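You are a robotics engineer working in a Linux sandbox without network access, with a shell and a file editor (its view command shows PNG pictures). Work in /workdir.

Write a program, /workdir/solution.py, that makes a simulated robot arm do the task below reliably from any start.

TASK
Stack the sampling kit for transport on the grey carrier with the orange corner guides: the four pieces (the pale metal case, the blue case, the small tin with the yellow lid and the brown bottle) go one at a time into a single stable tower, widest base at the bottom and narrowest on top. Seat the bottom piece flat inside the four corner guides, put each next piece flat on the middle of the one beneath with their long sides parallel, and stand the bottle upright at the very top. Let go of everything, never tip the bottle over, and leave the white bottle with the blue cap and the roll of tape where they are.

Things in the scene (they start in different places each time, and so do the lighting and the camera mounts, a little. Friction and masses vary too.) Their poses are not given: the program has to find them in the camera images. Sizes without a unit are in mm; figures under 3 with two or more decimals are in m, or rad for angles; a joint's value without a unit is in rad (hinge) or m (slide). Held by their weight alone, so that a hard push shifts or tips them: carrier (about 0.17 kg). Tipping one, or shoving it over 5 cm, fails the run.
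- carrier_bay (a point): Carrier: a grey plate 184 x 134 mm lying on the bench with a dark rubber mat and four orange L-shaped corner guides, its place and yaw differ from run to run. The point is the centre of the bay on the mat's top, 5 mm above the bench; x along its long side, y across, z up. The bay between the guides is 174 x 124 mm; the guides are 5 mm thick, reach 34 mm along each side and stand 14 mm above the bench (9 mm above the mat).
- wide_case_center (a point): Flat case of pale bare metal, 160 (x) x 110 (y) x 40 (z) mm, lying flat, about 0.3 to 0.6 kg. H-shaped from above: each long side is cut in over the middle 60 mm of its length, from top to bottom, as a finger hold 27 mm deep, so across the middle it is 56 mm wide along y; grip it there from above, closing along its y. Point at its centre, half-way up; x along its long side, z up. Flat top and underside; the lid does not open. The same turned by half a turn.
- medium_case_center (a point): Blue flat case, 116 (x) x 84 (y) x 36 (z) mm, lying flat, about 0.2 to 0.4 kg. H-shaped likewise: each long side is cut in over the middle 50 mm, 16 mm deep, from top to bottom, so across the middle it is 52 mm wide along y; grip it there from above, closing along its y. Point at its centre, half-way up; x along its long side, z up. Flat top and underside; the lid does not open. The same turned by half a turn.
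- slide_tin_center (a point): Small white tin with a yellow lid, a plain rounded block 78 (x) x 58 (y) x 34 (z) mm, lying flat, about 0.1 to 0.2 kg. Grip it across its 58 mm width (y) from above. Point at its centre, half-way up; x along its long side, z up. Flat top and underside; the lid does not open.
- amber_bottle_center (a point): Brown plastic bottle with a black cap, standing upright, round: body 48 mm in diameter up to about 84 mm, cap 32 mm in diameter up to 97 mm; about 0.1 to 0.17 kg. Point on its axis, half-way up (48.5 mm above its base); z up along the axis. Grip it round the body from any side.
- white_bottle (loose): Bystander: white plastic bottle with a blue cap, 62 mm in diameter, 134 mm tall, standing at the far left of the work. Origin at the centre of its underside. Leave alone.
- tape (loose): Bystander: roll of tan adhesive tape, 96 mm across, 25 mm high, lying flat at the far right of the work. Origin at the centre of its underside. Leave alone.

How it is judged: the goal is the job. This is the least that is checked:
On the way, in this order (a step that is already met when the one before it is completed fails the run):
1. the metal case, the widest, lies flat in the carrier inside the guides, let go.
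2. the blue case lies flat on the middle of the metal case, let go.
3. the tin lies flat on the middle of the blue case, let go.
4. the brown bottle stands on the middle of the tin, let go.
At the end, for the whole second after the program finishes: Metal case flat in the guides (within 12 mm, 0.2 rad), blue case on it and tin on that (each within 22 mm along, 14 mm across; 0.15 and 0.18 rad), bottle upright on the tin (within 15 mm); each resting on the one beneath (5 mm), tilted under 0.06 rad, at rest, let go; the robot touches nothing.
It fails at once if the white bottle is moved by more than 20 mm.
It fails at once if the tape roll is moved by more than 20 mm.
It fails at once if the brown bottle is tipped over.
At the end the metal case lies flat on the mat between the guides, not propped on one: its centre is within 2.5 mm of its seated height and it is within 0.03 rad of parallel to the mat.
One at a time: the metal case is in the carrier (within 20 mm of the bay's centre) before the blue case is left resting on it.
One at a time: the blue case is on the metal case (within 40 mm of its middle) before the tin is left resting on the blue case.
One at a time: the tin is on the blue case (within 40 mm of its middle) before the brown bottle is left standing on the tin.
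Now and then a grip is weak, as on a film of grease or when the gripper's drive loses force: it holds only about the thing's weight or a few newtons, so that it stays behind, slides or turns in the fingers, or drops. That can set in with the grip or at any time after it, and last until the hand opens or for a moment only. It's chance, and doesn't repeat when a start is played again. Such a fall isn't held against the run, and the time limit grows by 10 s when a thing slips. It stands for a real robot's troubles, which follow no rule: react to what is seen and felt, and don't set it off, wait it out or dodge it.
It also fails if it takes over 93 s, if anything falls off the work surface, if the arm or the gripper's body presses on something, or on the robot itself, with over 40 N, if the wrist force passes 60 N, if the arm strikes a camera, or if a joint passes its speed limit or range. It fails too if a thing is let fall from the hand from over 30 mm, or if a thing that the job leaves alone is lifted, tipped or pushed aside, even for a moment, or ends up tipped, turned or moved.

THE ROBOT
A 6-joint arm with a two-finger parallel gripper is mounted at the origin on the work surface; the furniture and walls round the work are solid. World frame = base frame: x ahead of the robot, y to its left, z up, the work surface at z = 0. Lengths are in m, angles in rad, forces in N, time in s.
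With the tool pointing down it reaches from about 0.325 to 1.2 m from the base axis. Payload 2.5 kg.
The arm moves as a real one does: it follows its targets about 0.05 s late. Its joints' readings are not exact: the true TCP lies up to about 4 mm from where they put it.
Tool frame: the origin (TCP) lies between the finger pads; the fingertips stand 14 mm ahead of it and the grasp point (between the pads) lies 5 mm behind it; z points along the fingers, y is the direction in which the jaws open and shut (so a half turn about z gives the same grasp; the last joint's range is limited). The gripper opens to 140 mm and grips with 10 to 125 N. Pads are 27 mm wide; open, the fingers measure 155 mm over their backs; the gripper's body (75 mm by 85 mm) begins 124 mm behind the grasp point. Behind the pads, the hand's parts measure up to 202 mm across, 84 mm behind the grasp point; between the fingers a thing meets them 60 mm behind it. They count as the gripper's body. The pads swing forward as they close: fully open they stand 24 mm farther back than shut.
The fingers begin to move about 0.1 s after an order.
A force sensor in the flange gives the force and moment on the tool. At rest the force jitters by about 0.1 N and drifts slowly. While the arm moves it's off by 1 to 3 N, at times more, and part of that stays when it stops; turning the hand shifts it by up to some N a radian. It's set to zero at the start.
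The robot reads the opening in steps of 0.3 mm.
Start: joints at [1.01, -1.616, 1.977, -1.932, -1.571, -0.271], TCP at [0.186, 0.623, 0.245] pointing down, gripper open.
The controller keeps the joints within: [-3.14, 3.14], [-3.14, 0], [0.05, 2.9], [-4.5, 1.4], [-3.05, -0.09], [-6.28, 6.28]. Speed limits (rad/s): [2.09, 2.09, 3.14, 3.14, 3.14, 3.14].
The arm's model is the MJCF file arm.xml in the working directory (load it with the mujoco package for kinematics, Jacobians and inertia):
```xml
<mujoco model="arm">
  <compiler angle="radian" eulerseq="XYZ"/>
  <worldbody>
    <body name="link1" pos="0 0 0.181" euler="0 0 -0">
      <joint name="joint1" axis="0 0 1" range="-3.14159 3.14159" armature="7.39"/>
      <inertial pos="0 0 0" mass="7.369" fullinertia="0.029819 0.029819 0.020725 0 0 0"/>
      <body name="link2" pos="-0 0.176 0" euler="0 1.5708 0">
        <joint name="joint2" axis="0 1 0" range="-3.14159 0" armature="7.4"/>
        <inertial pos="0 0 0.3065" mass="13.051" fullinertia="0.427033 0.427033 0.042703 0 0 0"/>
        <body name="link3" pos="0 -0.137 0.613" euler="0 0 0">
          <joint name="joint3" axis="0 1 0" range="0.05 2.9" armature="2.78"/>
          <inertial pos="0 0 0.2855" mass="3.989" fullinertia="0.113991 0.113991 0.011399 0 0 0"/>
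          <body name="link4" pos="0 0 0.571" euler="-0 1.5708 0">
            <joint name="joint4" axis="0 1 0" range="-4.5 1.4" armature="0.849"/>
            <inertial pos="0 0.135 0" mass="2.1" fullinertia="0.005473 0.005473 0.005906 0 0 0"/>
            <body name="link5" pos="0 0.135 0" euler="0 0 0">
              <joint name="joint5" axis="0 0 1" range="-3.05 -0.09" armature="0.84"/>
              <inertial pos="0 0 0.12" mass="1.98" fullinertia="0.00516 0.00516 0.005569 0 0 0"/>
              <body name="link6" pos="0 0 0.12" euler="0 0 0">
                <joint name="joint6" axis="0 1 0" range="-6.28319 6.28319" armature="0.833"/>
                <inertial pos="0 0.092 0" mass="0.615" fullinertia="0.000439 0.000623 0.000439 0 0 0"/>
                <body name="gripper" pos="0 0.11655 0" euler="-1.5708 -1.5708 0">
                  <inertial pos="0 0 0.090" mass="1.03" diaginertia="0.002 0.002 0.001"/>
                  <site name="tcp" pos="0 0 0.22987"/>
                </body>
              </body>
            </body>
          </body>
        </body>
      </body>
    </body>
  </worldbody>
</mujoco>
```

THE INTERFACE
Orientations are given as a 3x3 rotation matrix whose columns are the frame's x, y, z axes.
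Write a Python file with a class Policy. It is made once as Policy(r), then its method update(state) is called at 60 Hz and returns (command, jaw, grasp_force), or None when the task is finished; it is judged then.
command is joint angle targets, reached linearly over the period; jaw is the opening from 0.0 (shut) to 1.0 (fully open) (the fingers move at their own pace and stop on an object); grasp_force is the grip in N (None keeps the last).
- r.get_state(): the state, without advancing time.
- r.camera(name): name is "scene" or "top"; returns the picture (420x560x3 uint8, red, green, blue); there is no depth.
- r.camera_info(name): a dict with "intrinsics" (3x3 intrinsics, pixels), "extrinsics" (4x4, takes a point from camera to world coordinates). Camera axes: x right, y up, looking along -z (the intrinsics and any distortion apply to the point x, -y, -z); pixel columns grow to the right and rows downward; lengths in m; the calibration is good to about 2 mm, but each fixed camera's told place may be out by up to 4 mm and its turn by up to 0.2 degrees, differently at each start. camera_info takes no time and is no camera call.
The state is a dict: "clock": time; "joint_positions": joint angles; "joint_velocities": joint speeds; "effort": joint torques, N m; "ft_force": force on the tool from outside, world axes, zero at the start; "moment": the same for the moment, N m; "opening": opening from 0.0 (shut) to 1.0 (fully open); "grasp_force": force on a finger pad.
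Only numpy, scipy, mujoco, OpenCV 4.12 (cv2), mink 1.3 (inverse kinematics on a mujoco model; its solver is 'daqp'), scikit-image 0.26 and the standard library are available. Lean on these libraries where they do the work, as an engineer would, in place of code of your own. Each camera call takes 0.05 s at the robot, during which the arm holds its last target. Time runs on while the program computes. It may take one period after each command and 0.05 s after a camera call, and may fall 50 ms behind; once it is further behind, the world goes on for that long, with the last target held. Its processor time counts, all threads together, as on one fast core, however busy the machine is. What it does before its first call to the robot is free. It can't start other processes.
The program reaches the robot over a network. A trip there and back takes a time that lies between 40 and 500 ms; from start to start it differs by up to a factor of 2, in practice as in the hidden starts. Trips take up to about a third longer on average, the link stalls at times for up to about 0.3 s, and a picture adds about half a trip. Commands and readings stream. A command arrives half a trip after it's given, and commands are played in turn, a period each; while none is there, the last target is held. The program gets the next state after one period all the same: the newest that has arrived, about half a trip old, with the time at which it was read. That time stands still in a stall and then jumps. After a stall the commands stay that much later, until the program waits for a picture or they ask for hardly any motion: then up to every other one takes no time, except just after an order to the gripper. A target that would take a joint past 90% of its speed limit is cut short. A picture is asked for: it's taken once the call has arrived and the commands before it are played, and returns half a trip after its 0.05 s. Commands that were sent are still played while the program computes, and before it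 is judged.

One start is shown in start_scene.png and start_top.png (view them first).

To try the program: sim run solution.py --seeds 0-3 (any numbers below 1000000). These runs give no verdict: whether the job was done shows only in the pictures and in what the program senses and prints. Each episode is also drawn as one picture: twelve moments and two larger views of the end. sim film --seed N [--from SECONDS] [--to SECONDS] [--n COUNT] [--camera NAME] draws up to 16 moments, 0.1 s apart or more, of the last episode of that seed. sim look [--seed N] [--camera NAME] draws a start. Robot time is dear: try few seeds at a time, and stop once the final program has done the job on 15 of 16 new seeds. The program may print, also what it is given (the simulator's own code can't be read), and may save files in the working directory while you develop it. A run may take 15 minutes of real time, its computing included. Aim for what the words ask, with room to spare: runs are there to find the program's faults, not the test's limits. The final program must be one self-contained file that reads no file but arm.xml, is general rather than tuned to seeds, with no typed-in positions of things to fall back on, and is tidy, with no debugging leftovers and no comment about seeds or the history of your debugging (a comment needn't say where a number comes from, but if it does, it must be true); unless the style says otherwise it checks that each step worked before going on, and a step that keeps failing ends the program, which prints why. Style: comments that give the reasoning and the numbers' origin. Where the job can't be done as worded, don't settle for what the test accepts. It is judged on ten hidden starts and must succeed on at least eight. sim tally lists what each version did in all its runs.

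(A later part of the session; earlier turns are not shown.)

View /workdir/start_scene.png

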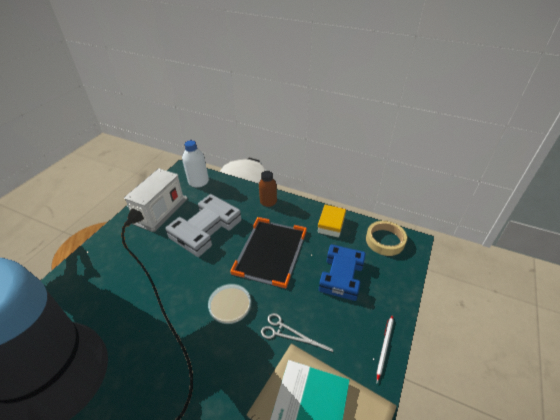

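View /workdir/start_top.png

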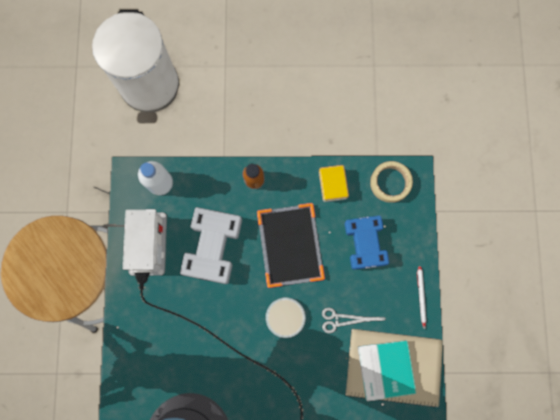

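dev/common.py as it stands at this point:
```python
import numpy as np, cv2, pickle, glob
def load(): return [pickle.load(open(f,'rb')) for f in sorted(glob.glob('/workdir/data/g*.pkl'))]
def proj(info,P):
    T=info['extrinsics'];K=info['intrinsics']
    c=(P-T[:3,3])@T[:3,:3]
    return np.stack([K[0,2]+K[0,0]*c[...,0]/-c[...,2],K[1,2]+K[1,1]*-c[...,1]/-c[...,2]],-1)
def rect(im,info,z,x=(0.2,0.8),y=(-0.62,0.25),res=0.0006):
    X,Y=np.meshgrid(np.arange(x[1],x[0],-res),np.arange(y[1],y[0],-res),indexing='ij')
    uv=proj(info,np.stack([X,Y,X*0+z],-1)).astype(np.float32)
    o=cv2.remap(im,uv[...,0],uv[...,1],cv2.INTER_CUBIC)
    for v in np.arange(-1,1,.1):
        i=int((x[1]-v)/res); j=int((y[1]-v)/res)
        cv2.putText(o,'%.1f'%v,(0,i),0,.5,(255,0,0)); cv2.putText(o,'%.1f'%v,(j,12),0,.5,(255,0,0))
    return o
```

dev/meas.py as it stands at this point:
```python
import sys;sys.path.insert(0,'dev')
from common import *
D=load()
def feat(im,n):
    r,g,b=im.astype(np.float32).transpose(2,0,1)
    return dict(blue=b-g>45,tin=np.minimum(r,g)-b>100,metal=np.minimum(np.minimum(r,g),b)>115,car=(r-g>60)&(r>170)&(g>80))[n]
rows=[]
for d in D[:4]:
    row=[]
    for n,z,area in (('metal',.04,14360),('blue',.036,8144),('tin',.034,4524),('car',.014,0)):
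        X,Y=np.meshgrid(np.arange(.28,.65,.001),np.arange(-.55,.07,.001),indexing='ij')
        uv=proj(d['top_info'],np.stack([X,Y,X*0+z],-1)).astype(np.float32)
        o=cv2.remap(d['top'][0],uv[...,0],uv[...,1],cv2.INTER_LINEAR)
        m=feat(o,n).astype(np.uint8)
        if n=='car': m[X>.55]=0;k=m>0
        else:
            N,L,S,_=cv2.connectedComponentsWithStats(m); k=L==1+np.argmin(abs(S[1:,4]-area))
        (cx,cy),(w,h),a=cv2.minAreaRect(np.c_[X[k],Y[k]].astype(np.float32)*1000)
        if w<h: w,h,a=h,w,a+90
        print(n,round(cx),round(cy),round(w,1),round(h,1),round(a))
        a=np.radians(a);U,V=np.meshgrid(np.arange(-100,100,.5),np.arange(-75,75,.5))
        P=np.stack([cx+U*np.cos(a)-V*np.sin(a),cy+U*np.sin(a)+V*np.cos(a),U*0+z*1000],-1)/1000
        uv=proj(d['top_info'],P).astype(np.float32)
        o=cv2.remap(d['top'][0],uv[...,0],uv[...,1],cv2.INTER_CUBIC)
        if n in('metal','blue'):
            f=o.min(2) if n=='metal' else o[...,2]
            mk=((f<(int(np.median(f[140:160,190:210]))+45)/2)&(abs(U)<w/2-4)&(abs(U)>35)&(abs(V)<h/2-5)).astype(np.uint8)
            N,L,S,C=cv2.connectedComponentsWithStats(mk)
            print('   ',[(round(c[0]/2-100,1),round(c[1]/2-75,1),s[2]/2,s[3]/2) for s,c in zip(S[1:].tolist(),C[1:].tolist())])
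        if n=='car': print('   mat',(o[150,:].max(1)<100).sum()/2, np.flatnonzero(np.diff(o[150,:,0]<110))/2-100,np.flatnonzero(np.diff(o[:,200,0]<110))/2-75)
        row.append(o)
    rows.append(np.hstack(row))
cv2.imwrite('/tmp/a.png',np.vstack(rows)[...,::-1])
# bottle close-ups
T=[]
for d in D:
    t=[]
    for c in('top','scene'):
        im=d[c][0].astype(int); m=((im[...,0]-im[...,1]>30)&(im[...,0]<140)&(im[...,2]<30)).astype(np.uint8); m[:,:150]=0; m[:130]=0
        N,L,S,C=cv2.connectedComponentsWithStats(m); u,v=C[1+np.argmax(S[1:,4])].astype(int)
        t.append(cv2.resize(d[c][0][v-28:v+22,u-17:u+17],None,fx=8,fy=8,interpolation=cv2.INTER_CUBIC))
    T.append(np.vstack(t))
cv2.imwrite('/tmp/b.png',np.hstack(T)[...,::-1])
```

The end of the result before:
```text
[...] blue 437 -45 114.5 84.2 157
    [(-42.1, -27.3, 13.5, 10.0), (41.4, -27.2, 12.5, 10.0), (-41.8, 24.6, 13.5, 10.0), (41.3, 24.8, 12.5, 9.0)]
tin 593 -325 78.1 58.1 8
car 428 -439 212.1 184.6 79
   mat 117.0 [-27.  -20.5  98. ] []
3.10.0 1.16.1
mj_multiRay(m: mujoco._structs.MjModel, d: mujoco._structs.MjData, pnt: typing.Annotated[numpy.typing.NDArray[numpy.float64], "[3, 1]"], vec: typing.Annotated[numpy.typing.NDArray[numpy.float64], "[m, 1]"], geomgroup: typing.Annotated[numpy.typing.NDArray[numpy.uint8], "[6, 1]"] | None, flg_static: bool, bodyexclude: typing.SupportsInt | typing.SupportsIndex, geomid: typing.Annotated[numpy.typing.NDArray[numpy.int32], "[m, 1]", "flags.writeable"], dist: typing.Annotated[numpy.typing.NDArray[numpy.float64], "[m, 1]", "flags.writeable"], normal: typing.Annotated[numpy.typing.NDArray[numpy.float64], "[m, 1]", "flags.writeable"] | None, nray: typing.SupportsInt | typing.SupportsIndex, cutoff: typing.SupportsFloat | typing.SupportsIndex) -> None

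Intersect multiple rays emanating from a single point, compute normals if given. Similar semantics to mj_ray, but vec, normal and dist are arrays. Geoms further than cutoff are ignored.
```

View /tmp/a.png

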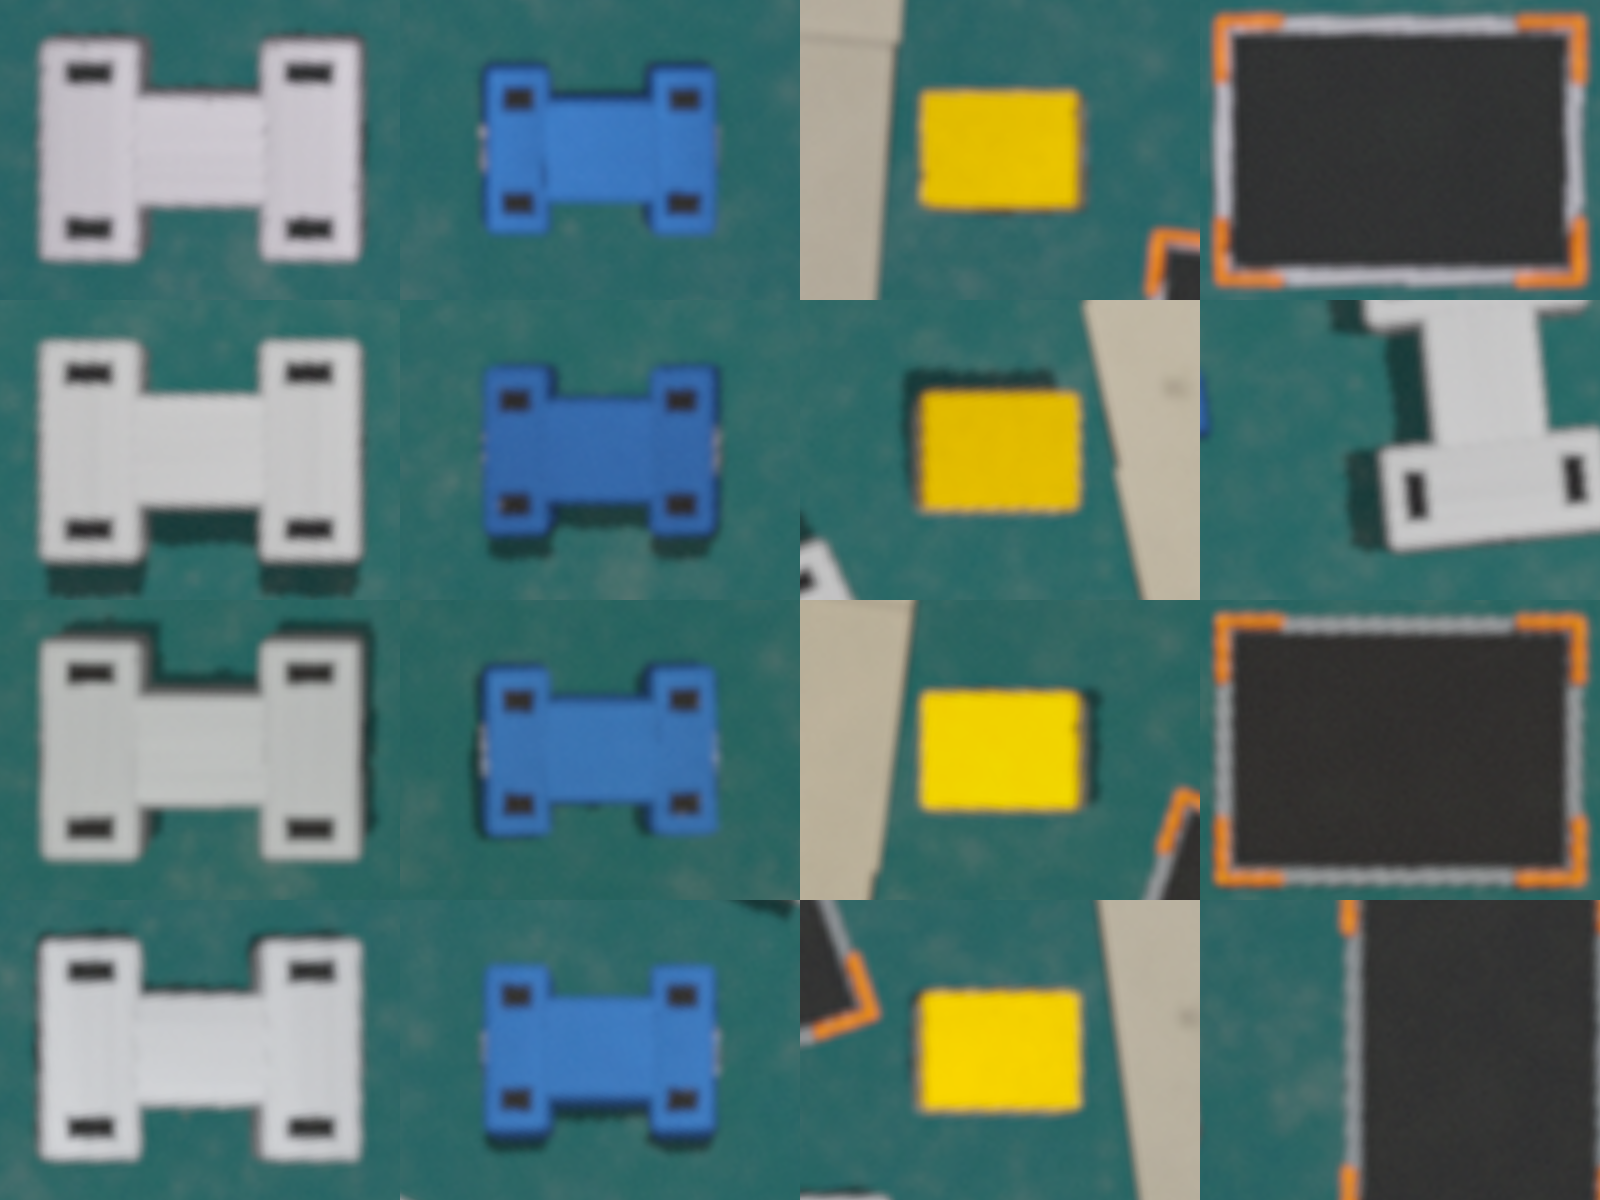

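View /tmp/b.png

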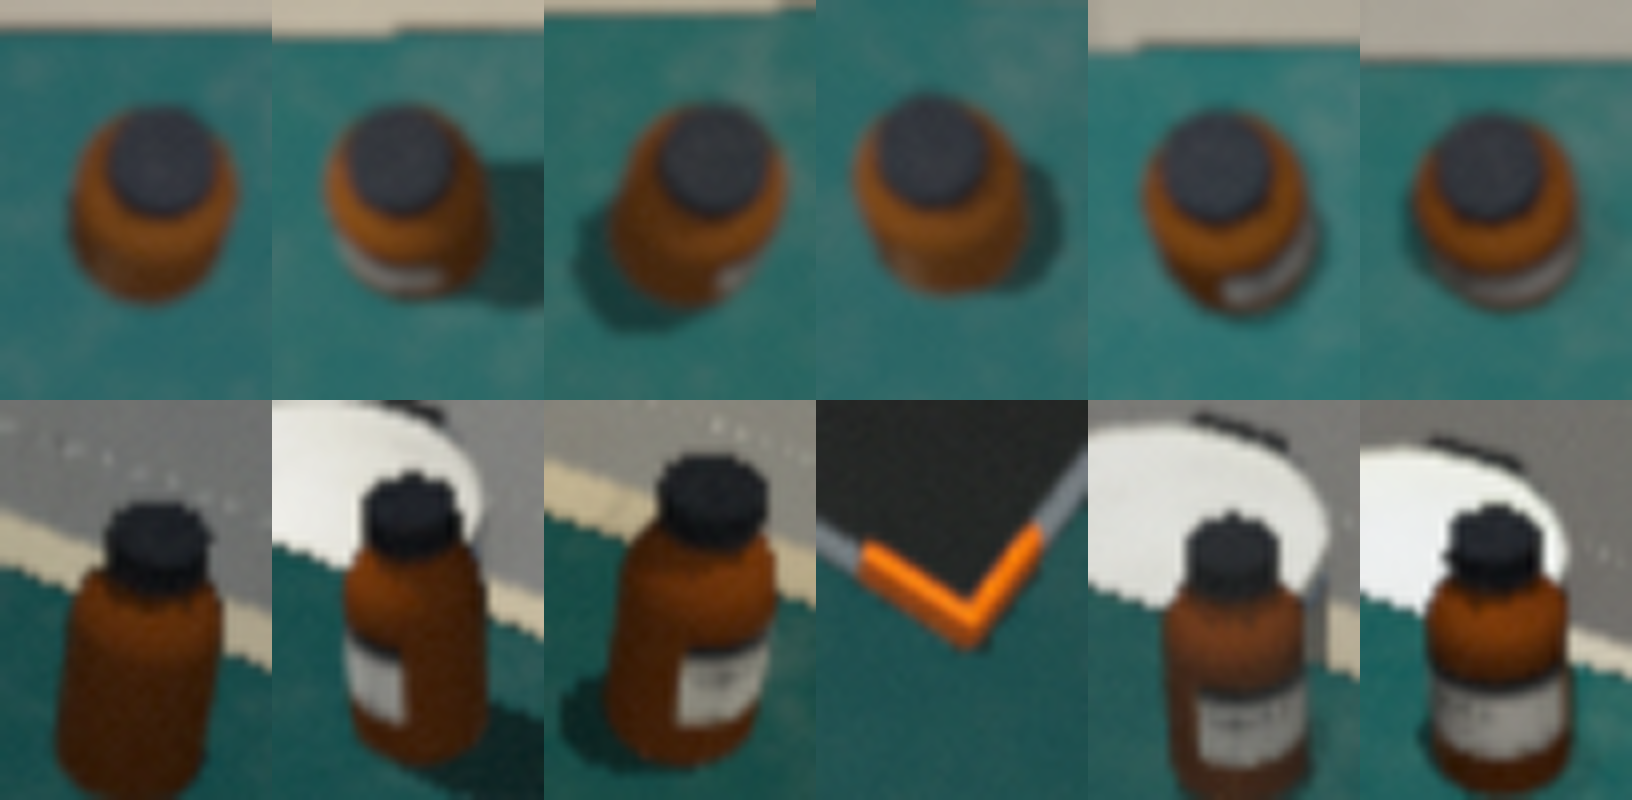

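```bash
cd /workdir; cat > solution.py <<'E'
"""Stack the sampling kit on its carrier: metal case, blue case, tin, bottle.

Poses come from fitting each thing's outline to colour edges in both cameras.
The cameras and the arm may disagree by more than the 7 mm of play in the bay,
so a piece is measured again in the hand and steered relative to its support,
both seen by the same cameras. After every try the arm steps aside and looks,
and the next move is decided from what lies there. The same loop therefore
deals with a piece that slipped, fell or was set down badly.

Units are m, rad, N and s. Poses are 4x4 matrices. A thing's frame lies at the
centre of its underside, x along its long side, z up.
"""
from dataclasses import dataclass
from itertools import product

import cv2
import mink
import mujoco
import numpy as np
from scipy.optimize import least_squares
from scipy.spatial.transform import Rotation

cv2.setNumThreads(1)

DT = 1 / 60
CAMERAS = ("top", "scene")
CORNERS = list(product((-1, 1), repeat=2))
UP = np.array([0.0, 0.0, 1.0])
TOOL_DOWN = np.diag([1.0, -1.0, -1.0, 1.0])
HALF_TURN = np.diag([-1.0, -1.0, 1.0, 1.0])


class GiveUp(Exception):
    """The job cannot go on; the text says why."""


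class TryFailed(Exception):
    """This try at moving a piece went wrong; look again and start over."""


# ------------------------------------------------------------------ geometry

def pose(position=(0, 0, 0), rotvec=(0, 0, 0)):
    T = np.eye(4)
    T[:3, :3] = cv2.Rodrigues(np.array(rotvec, float))[0]
    T[:3, 3] = position
    return T


def apply(T, points):
    return points @ T[:3, :3].T + T[:3, 3]


def inv(T):
    return np.linalg.inv(T)


def raised(T, dz):
    return pose(dz * UP) @ T


def at_height(T, z):
    return raised(T, z - T[2, 3])


def turn_between(A, B):
    """Rotation vector, in world axes, that takes A's orientation to B's."""
    return Rotation.from_matrix(B[:3, :3] @ A[:3, :3].T).as_rotvec()


def yaw(T):
    return np.arctan2(T[1, 0], T[0, 0])


def tilt(T):
    return np.arccos(np.clip(T[2, 2], -1, 1))


def levelled(T):
    return pose(T[:3, 3], yaw(T) * UP)


def nearer_half_turn(T, reference):
    """T or T turned half round its z, whichever is closer to the reference."""
    return T if T[:3, 0] @ reference[:3, 0] >= 0 else T @ HALF_TURN


# ---------------------------------------------------------------- the things
# Shapes are lists of convex solids, each an array of vertices, written in mm.

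def block(length, width, z0, z1, x=0.0, y=0.0):
    return np.array([(x + i * length / 2, y + j * width / 2, z)
                     for i, j in CORNERS for z in {z0, z1}]) / 1000


def lathe(*rings):
    angles = np.linspace(0, 2 * np.pi, 16, endpoint=False)
    return np.array([(r * np.cos(a), r * np.sin(a), z)
                     for r, z in rings for a in angles]) / 1000


def h_shape(length, width, notch, waist, z0, z1):
    end = (length - notch) / 2
    return [block(length, waist, z0, z1)] + [
        block(end, width, z0, z1, x=i * (notch + end) / 2) for i in (-1, 1)]


def corner_pads(length, width, z, x, y):
    return [block(length, width, z, z, i * x, j * y) for i, j in CORNERS]


# Each cue is high on a coloured patch and low round it. Only its steps are
# used, so the strength and tint of the lighting matter little.
CUES = {
    "pale": lambda r, g, b: np.minimum(np.minimum(r, g), b),
    "dark": lambda r, g, b: -np.maximum(np.maximum(r, g), b),
    "blue": lambda r, g, b: b - g,
    "yellow": lambda r, g, b: np.minimum(r, g) - b,
    "red": lambda r, g, b: r - g,
    "bottle": lambda r, g, b: 0.3 * r - g,
}


@dataclass(eq=False)
class Thing:
    name: str
    height: float            # of the face that the next piece rests on
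    solids: list             # what it hides and what can be bumped into
    patches: list            # (cue, solids); the first is used to search for it
    colour: object           # (r, g, b) -> mask of the first patch
    grip_width: float = 0.0
    grip_height: float = 0.0  # of the TCP above the underside
    is_round: bool = False
    # Accepted error on its support: along, across, yaw. These are about half
    # of what the job allows; for the metal case, the play between the guides.
    slack: tuple = ()


# Main sizes are the task's. The mat, the dark pads on the cases, the depth of
# the tin's lid and the bottle's shoulder were read off camera pictures.
GUIDES = ([block(34, 5, 3, 14, i * 75, j * 64.5) for i, j in CORNERS]
          + [block(5, 34, 3, 14, i * 89.5, j * 50) for i, j in CORNERS])
BOTTLE_BODY = lathe((22, 0), (24, 3), (24, 62), (21, 71), (14, 78))
BOTTLE_CAP = lathe((16, 82), (16, 97))

CARRIER = Thing(
    "carrier", 0.005, [block(184, 134, 0, 3)] + GUIDES,
    [("red", GUIDES), ("dark", [block(167, 117, 5, 5)])],
    lambda r, g, b: (r > 1.35 * g) & (g > 1.3 * b) & (r > 130))
# The TCP heights keep the fingertips (14 mm ahead) about 8 mm off whatever the
# piece stands on. On the bottle the pads are on the straight part of the body
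# and the cap is 15 mm short of the hand (60 mm behind the grasp point).
METAL = Thing(
    "metal case", 0.040, h_shape(160, 110, 60, 56, 0, 40),
    [("pale", h_shape(160, 110, 60, 56, 40, 40)),
     ("dark", corner_pads(22, 9, 40, 55, 39))],
    lambda r, g, b: (r > 90) & (r > 0.8 * g) & (b > 0.8 * g) & (b < 1.3 * r),
    grip_width=0.056, grip_height=0.021, slack=(0.008, 0.008, 0.09))
BLUE = Thing(
    "blue case", 0.036, h_shape(116, 84, 50, 52, 0, 36),
    [("blue", h_shape(116, 84, 50, 52, 0, 36)),
     ("dark", corner_pads(14, 10, 36, 42, 26))],
    lambda r, g, b: (b > 1.25 * g) & (b > 1.8 * r) & (b > 60),
    grip_width=0.052, grip_height=0.020, slack=(0.011, 0.008, 0.08))
TIN = Thing(
    "tin", 0.034, [block(78, 58, 0, 34)],
    [("yellow", [block(78, 58, 25, 34)])],
    lambda r, g, b: (g > 0.65 * r) & (b < 0.4 * g) & (r > 100),
    grip_width=0.058, grip_height=0.020, slack=(0.011, 0.008, 0.09))
BOTTLE = Thing(
    "brown bottle", 0.097, [BOTTLE_BODY, BOTTLE_CAP],
    [("red", [BOTTLE_BODY]), ("bottle", [BOTTLE_BODY, BOTTLE_CAP])],
    lambda r, g, b: (r > 0.75 * g) & (g < 85) & ((r > 1.3 * g) | (b > g)),
    grip_width=0.048, grip_height=0.047, is_round=True, slack=(0.007, 0.007, np.inf))
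TOWER = [CARRIER, METAL, BLUE, TIN, BOTTLE]
PIECES = TOWER[1:]


def support_of(piece):
    return TOWER[TOWER.index(piece) - 1]


def seat_height(piece):
    return sum(thing.height for thing in TOWER[:TOWER.index(piece)])


# -------------------------------------------------------------------- vision

# How far a pose may be from its guess: x, y, z, roll, pitch, yaw in its own frame.
FLAT = np.array([0.01, 0.01, 1e-4, 1e-3, 1e-3, 0.2])
LOOSE = np.array([0.01, 0.01, 0.01, 0.15, 0.15, 0.2])
# Between the pads a piece can only slide, mainly down, and turn about the jaw axis.
HELD = np.array([0.002, 0.0015, 0.008, 0.004, 0.1, 0.008])
EDGE_NOISE = 0.7     # px; generous, as neighbouring edge points err together
GOOD_FIT = 0.6       # share of the visible outline that must lie on edges
SEARCH_AREA = ((0.15, 0.75), (-0.65, 0.30))   # x, y: the bench in front of the arm


class Camera:
    def __init__(self, info):
        self.K = np.array(info["intrinsics"], float)
        self.pose = np.array(info["extrinsics"], float) @ TOOL_DOWN   # OpenCV's axes
        self.planes, self.cues = None, {}

    def take(self, picture):
        self.planes, self.cues = cv2.split(picture.astype(np.float32)), {}

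    def cue(self, name):
        if name not in self.cues:
            self.cues[name] = CUES[name](*self.planes)
        return self.cues[name]

    def project(self, points, shift=None):
        T = self.pose if shift is None else self.pose @ shift
        p = (points - T[:3, 3]) @ T[:3, :3] @ self.K.T
        return p[..., :2] / p[..., 2:]

    def along_ray(self, point, z):
        """The point at height z that looks the same as the given one."""
        eye = self.pose[:3, 3]
        return eye + (point - eye) * (z - eye[2]) / (point[2] - eye[2])


def sample(image, pixels):
    return cv2.remap(image, pixels.astype(np.float32), None, cv2.INTER_LINEAR,
                     borderMode=cv2.BORDER_REPLICATE)


def outline(camera, solids, T):
    """Points about 1.5 px apart on the silhouette of a union of convex solids:
    their place in the thing's frame and their outward normal in the picture."""
    points, normals, hulls = [], [], []
    for solid in solids:
        uv = camera.project(apply(T, solid))
        ring = cv2.convexHull(uv.astype(np.float32), returnPoints=False)[:, 0]
        after = np.roll(ring, -1)
        sides = uv[after] - uv[ring]
        lengths = np.linalg.norm(sides, axis=1)
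        out = sides[:, ::-1] * (1, -1) / np.maximum(lengths, 1e-9)[:, None]
        starts = np.r_[0, np.cumsum(lengths)]
        s = np.arange(0.75, starts[-1], 1.5)
        k = np.searchsorted(starts, s) - 1
        share = ((s - starts[k]) / lengths[k])[:, None]
        points.append(solid[ring[k]] * (1 - share) + solid[after[k]] * share)
        normals.append(out[k])
        hulls.append((out, np.sum(out * uv[ring], axis=1)))
    points, normals = np.vstack(points), np.vstack(normals)
    just_outside = camera.project(apply(T, points)) + normals
    inner = np.any([np.all(just_outside @ n.T < d, axis=1) for n, d in hulls], axis=0)
    return points[~inner], normals[~inner]


def find_steps(image, pixels, normals, reach):
    """Along each normal, the offset (px) of the sharpest fall of the cue, and
    whether there is one. Nearer steps are preferred."""
    step = 0.5
    t = np.arange(-reach - 1.5, reach + 1.6, step)
    profile = sample(image, pixels[:, None] + t[:, None] * normals[:, None])
    fall = profile[:, :-4] - profile[:, 4:]
    t = t[3:-3]
    before, here, after = fall[:, :-2], fall[:, 1:-1], fall[:, 2:]
    peak = (here >= before) & (here > after) & (here > 12)   # far above the pixel noise
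    best = np.argmax(peak * here * np.exp(-0.5 * (t / reach) ** 2), axis=1)
    at = np.arange(len(best)), best
    curve = np.minimum(before[at] - 2 * here[at] + after[at], -1e-6)
    return t[best] + step * 0.5 * (before[at] - after[at]) / curve, peak[at]


@dataclass
class Edges:
    """Outline points of one thing, matched to edges in one camera's picture."""
    camera: Camera
    points: np.ndarray
    normals: np.ndarray
    pixels: np.ndarray
    visible: int

    def errors(self, T, camera_shift=None):
        uv = self.camera.project(apply(T, self.points), camera_shift)
        return np.sum((uv - self.pixels) * self.normals, axis=1)


@dataclass
class Fit:
    pose: np.ndarray
    quality: float


class Scene:
    """Where the things are believed to be, and the means to update that."""

    def __init__(self):
        self.model = self.build_model()
        self.data = mujoco.MjData(self.model)
        self.cameras = {}
        self.poses = {}

    @staticmethod
    def build_model():
        """Rough solids of the arm and the things, to tell what a camera cannot see."""
        spec = mujoco.MjSpec.from_file("arm.xml")
        geom = mujoco.mjtGeom
        for link, radius, start, end in (
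                ("link2", 0.065, (0, 0, 0), (0, 0, 0.613)),
                ("link3", 0.055, (0, 0, 0), (0, 0, 0.571)),
                ("link4", 0.050, (0, 0, 0), (0, 0.135, 0)),
                ("link5", 0.050, (0, 0, -0.02), (0, 0, 0.12)),
                ("link6", 0.050, (0, -0.02, 0), (0, 0.18, 0))):
            spec.body(link).add_geom(type=geom.mjGEOM_CAPSULE, size=(radius, 0, 0),
                                     fromto=(*start, *end))
        hand = spec.body("gripper")
        hand.add_geom(type=geom.mjGEOM_BOX, pos=(0, 0, 0.13), size=(0.022, 0.07, 0.04))
        for side in (-1, 1):
            hand.add_geom(type=geom.mjGEOM_BOX, pos=(0, side * 0.037, 0.205),
                          size=(0.017, 0.013, 0.04))
        for thing in TOWER:
            body = spec.worldbody.add_body(name=thing.name, mocap=True)
            for i, solid in enumerate(thing.solids):
                name = f"{thing.name} {i}"
                spec.add_mesh(name=name, uservert=solid.ravel())
                body.add_geom(type=geom.mjGEOM_MESH, meshname=name)
        return spec.compile()

    def take(self, pictures, joints):
        for name, picture in pictures.items():
            self.cameras[name].take(picture)
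        self.data.qpos[:] = joints

    def pose_model(self):
        for i, thing in enumerate(TOWER):
            T = self.poses.get(thing, pose(-UP))   # not found yet: out of the way
            self.data.mocap_pos[i] = T[:3, 3]
            mujoco.mju_mat2Quat(self.data.mocap_quat[i], T[:3, :3].ravel())
        mujoco.mj_kinematics(self.model, self.data)

    def in_sight(self, camera, points, thing):
        eye = camera.pose[:3, 3].copy()
        rays, n = points - eye, len(points)
        hit, distance = np.zeros(n, np.int32), np.zeros(n)
        mujoco.mj_multiRay(self.model, self.data, eye, rays.ravel(), None, True,
                           self.model.body(thing.name).id, hit, distance, None, n, 10.0)
        return (hit < 0) | (distance > 0.997)   # in ray lengths: some 3 mm of grace

    def match(self, thing, T, camera, reach):
        found, visible = [], 0
        for cue, solids in thing.patches:
            points, normals = outline(camera, solids, T)
            seen = self.in_sight(camera, apply(T, points), thing)
            if seen.any():
                points, normals = points[seen], normals[seen]
                uv = camera.project(apply(T, points))
                offset, ok = find_steps(camera.cue(cue), uv, normals, reach)
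                found.append(np.hstack([points, normals, uv + offset[:, None] * normals])[ok])
                visible += len(points)
        found = np.vstack(found) if found else np.zeros((0, 7))
        return Edges(camera, found[:, :3], found[:, 3:5], found[:, 5:], visible)

    def fit(self, thing, guess, spread, reaches=(4, 2, 1.5), start=None):
        """The pose near the guess whose outline best lies on edges in both pictures."""
        self.pose_model()
        centre = pose(thing.height / 2 * UP)
        back = inv(centre)
        if thing.is_round:
            spread = np.r_[spread[:5], 1e-3]

        def posed(x):
            return guess @ centre @ pose(x[:3] * spread[:3], x[3:] * spread[3:]) @ back

        def errors(x):
            T = posed(x)
            return np.concatenate([e.errors(T) / EDGE_NOISE for e in edges] + [x])

        x = np.zeros(6) if start is None else start / spread
        for reach in reaches:
            edges = [self.match(thing, posed(x), c, reach) for c in self.cameras.values()]
            x = least_squares(errors, x, loss="cauchy", f_scale=reach / 2,
                              ftol=1e-3, max_nfev=8).x
        on_edges = sum(np.sum(np.abs(e.errors(posed(x))) < 0.8) for e in edges)
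        return Fit(posed(x), on_edges / max(sum(e.visible for e in edges), 30))

    def candidates(self, thing, count):
        """Flat poses on the bench at which the top picture best matches the
        thing's coloured patch with other colours all round it."""
        cell, radius = 0.003, 42   # 126 mm: holds the carrier and a rim at any yaw
        camera, solids = self.cameras["top"], thing.patches[0][1]
        top = max(solid[:, 2].max() for solid in solids)
        xs, ys = (np.arange(lo - radius * cell, hi + radius * cell, cell) for lo, hi in SEARCH_AREA)
        grid = np.stack([*np.meshgrid(xs, ys), np.full((len(ys), len(xs)), top)], axis=-1)
        mask = sample(thing.colour(*camera.planes).astype(np.float32), camera.project(grid))
        angles = [0.0] if thing.is_round else np.arange(0, np.pi, np.pi / 24)
        scores = []
        for angle in angles:
            inside = np.zeros((2 * radius + 1,) * 2, np.float32)
            for solid in solids:
                xy = apply(pose(rotvec=angle * UP), solid)[:, :2] / cell + radius
                cv2.fillConvexPoly(inside, cv2.convexHull(np.round(xy).astype(np.int32)), 1)
            rim = cv2.dilate(inside, np.ones((7, 7))) - inside
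            scores.append(cv2.matchTemplate(mask, inside / inside.sum() - rim / rim.sum(),
                                            cv2.TM_CCORR))
        score, which = np.max(scores, axis=0), np.argmax(scores, axis=0)
        for _ in range(count):
            j, i = np.unravel_index(np.argmax(score), score.shape)
            yield pose((xs[i + radius], ys[j + radius], 0), angles[which[j, i]] * UP)
            cv2.circle(score, (int(i), int(j)), 12, -1, cv2.FILLED)

    def register(self):
        """Find everything on the bench and bring the two cameras into agreement."""
        for thing in TOWER:
            fits = [self.fit(thing, T, FLAT, (5, 3, 3)) for T in self.candidates(thing, 2)]
            self.poses[thing] = max(fits, key=lambda fit: fit.quality).pose
        # Standard deviations for the stated mount errors of up to 4 mm and 0.2 degrees.
        mount = np.array([0.002] * 3 + [0.0017] * 3)

        def unpack(x):
            shifts = [pose(*np.split(v * mount, 2)) for v in x[:12].reshape(2, 6)]
            poses = {thing: self.poses[thing] @ pose((0.01 * a, 0.01 * b, 0), 0.1 * c * UP)
                     for thing, (a, b, c) in zip(TOWER, x[12:].reshape(-1, 3))}
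            return dict(zip(self.cameras.values(), shifts)), poses

        def errors(x):
            shifts, poses = unpack(x)
            return np.concatenate(
                [e.errors(poses[thing], shifts[e.camera]) / (2 * EDGE_NOISE) for thing, e in edges]
                + [x])

        for reach in (4, 2):
            self.pose_model()
            edges = [(thing, self.match(thing, self.poses[thing], camera, reach))
                     for thing in TOWER for camera in self.cameras.values()]
            x = least_squares(errors, np.zeros(12 + 3 * len(TOWER)), loss="soft_l1",
                              f_scale=reach / 4, ftol=1e-3, max_nfev=8).x
            shifts, self.poses = unpack(x)
            for camera, shift in shifts.items():
                camera.pose = camera.pose @ shift
        for thing in TOWER:
            if self.fit(thing, self.poses[thing], FLAT, (1.5,)).quality < GOOD_FIT:
                raise GiveUp(f"the {thing.name} cannot be found on the bench")
E
cat > dev/tv.py <<'E'
import sys,time;sys.path[:0]=['dev','.']
from common import load
from solution import *
import solution as S
def draw(sc,name,things,k=4,box=None):
    c=sc.cameras[name]; im=np.dstack(c.planes).astype(np.uint8)
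    im=cv2.resize(im,None,fx=k,fy=k,interpolation=cv2.INTER_CUBIC); sc.pose_model()
    for t,T in things.items():
        for cue,sol in t.patches:
            p,n=outline(c,sol,T); v=sc.in_sight(c,apply(T,p),t)
            for (u,w),vv in zip((c.project(apply(T,p))+.5)*k-.5,v): cv2.circle(im,(int(round(u)),int(round(w))),1,(0,255,0) if vv else (255,0,255),-1)
    x0,y0,x1,y1=box or (170,130,430,340)
    return im[y0*k:y1*k,x0*k:x1*k,::-1]
if __name__=='__main__':
  for i,d in enumerate(load()):
    sc=Scene(); sc.cameras={c:Camera(d[c+'_info']) for c in CAMERAS}
    sc.take({c:d[c][0] for c in CAMERAS},d['state']['joint_positions'])
    t=time.process_time(); sc.register(); print('t',time.process_time()-t)
    for th in TOWER:
        t=time.process_time();f=sc.fit(th,sc.poses[th],LOOSE);t=time.process_time()-t
        D=inv(sc.poses[th])@f.pose
        print(f'{th.name:13}',(sc.poses[th][:2,3]*1000).round(1),round(yaw(sc.poses[th]),2),'q',round(f.quality,2),(D[:3,3]*1000).round(1),turn_between(np.eye(4),D).round(3),round(t,3))
    if i==5: cv2.imwrite('/tmp/a.png',np.hstack([draw(sc,c,sc.poses) for c in CAMERAS]))
E
OMP_NUM_THREADS=1 python dev/tv.py
```

View /tmp/a.png

```text
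t 1.128405791
carrier       [ 424.9 -227.6] 0.04 q 0.87 [ 0.4  0.3 -1.6] [ 0.009 -0.006  0.   ] 0.052
metal case    [ 435.4 -418.3] 2.94 q 0.94 [-0.   0.7  0.1] [ 0.016  0.002 -0.002] 0.043
blue case     [425.9 -45.5] 0.01 q 0.8 [-0.   0.8  0.1] [ 0.032 -0.009 -0.001] 0.042
tin           [ 593.4 -124.5] 3.06 q 0.9 [4.5 2.2 3.9] [ 0.055 -0.132  0.009] 0.026
brown bottle  [ 593. -305.] 0.01 q 0.95 [-0.1 -0.6  1. ] [-0.014 -0.005 -0.   ] 0.024
t 0.9219218800000002
carrier       [430.8 -41.1] 2.98 q 0.82 [0.  0.2 0.1] [-0.016  0.006  0.   ] 0.033
metal case    [ 435.9 -216.8] 2.87 q 0.97 [-0.4  0.1 -0.1] [ 0.002  0.01  -0.002] 0.03
blue case     [ 433.4 -404.2] 2.86 q 0.8 [0.3 0.7 0.5] [ 0.02   0.007 -0.001] 0.03
tin           [ 595.9 -317.1] 0.2 q 0.98 [-3.5 -0.  -0.5] [-0.004  0.129 -0.011] 0.022
brown bottle  [ 595.5 -132.5] -0.01 q 0.9 [ 1.2  0.7 -2.5] [ 0.006 -0.009  0.   ] 0.024
t 0.8484735839999997
carrier       [ 428.5 -226.4] 0.18 q 0.85 [-1.  -0.2  2.4] [ 0.003 -0.002  0.001] 0.034
metal case    [ 429.7 -418.8] 3.09 q 0.93 [-0.9  0.5 -1.7] [ 0.013  0.005 -0.002] 0.028
blue case     [431.4 -31. ] 0.03 q 0.79 [ 0.   0.6 -1.4] [0.014 0.005 0.002] 0.028
tin           [ 594.5 -139.4] 2.99 q 0.92 [ 0.1  0.4 -1.1] [ 0.02  -0.018 -0.001] 0.019
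brown bottle  [ 586.3 -329.7] 0.02 q 0.9 [-0.5  0.2  1.4] [ 0.006  0.001 -0.   ] 0.02
t 0.9900115600000001
carrier       [ 435.6 -400. ] 2.95 q 0.84 [0.4 0.  0.8] [ 0.    -0.006  0.001] 0.049
metal case    [ 440.1 -215.4] 0.13 q 0.97 [-0.1 -0.4  0.1] [-0.008  0.001 -0.001] 0.03
blue case     [438.  -43.1] 2.74 q 0.87 [-0.1 -0.2 -0.1] [-0.015  0.006 -0.   ] 0.033
tin           [ 592.7 -324.1] 0.15 q 0.96 [-3.6 -0.3  0.1] [-0.014  0.128 -0.008] 0.025
brown bottle  [ 587.3 -123.6] -0.0 q 0.92 [ 0.9 -0.2 -2.1] [-0.017 -0.003 -0.   ] 0.038
t 0.9403309369999997
carrier       [436.5 -41.5] 2.97 q 0.82 [0.1 0.2 0.1] [-0.006  0.003 -0.   ] 0.035
metal case    [ 431.5 -228.7] 2.95 q 0.96 [-0.1  0.2 -0.2] [ 0.004  0.003 -0.001] 0.032
blue case     [ 436.3 -410.5] -0.02 q 0.77 [ 0.3 -1.8 -1.6] [-0.056  0.003 -0.004] 0.034
tin           [ 596.5 -332.2] 0.19 q 0.92 [-4.9 -0.5  5. ] [-0.038  0.139 -0.014] 0.023
brown bottle  [ 594.3 -118. ] 0.02 q 0.94 [-1.  -0.7  0.2] [-0.017  0.022  0.   ] 0.03
t 0.8995832579999998
carrier       [ 424.4 -400.8] 3.06 q 0.87 [-0.3 -0.2 -1.2] [-0.005  0.     0.001] 0.037
metal case    [436.5 -35.3] 2.87 q 0.98 [ 0.2 -0.2 -0.1] [-0.006 -0.004  0.002] 0.031
blue case     [ 426.1 -228.3] 2.93 q 0.76 [-0.2  1.1 -0.8] [ 0.037  0.01  -0.004] 0.036
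tin           [ 589.8 -306.7] -0.04 q 0.94 [-4.8 -0.7  4.9] [-0.02   0.125 -0.006] 0.02
brown bottle  [ 598.9 -120.1] 0.02 q 0.9 [-0.   0.5  1. ] [ 0.017 -0.006  0.   ] 0.03
```

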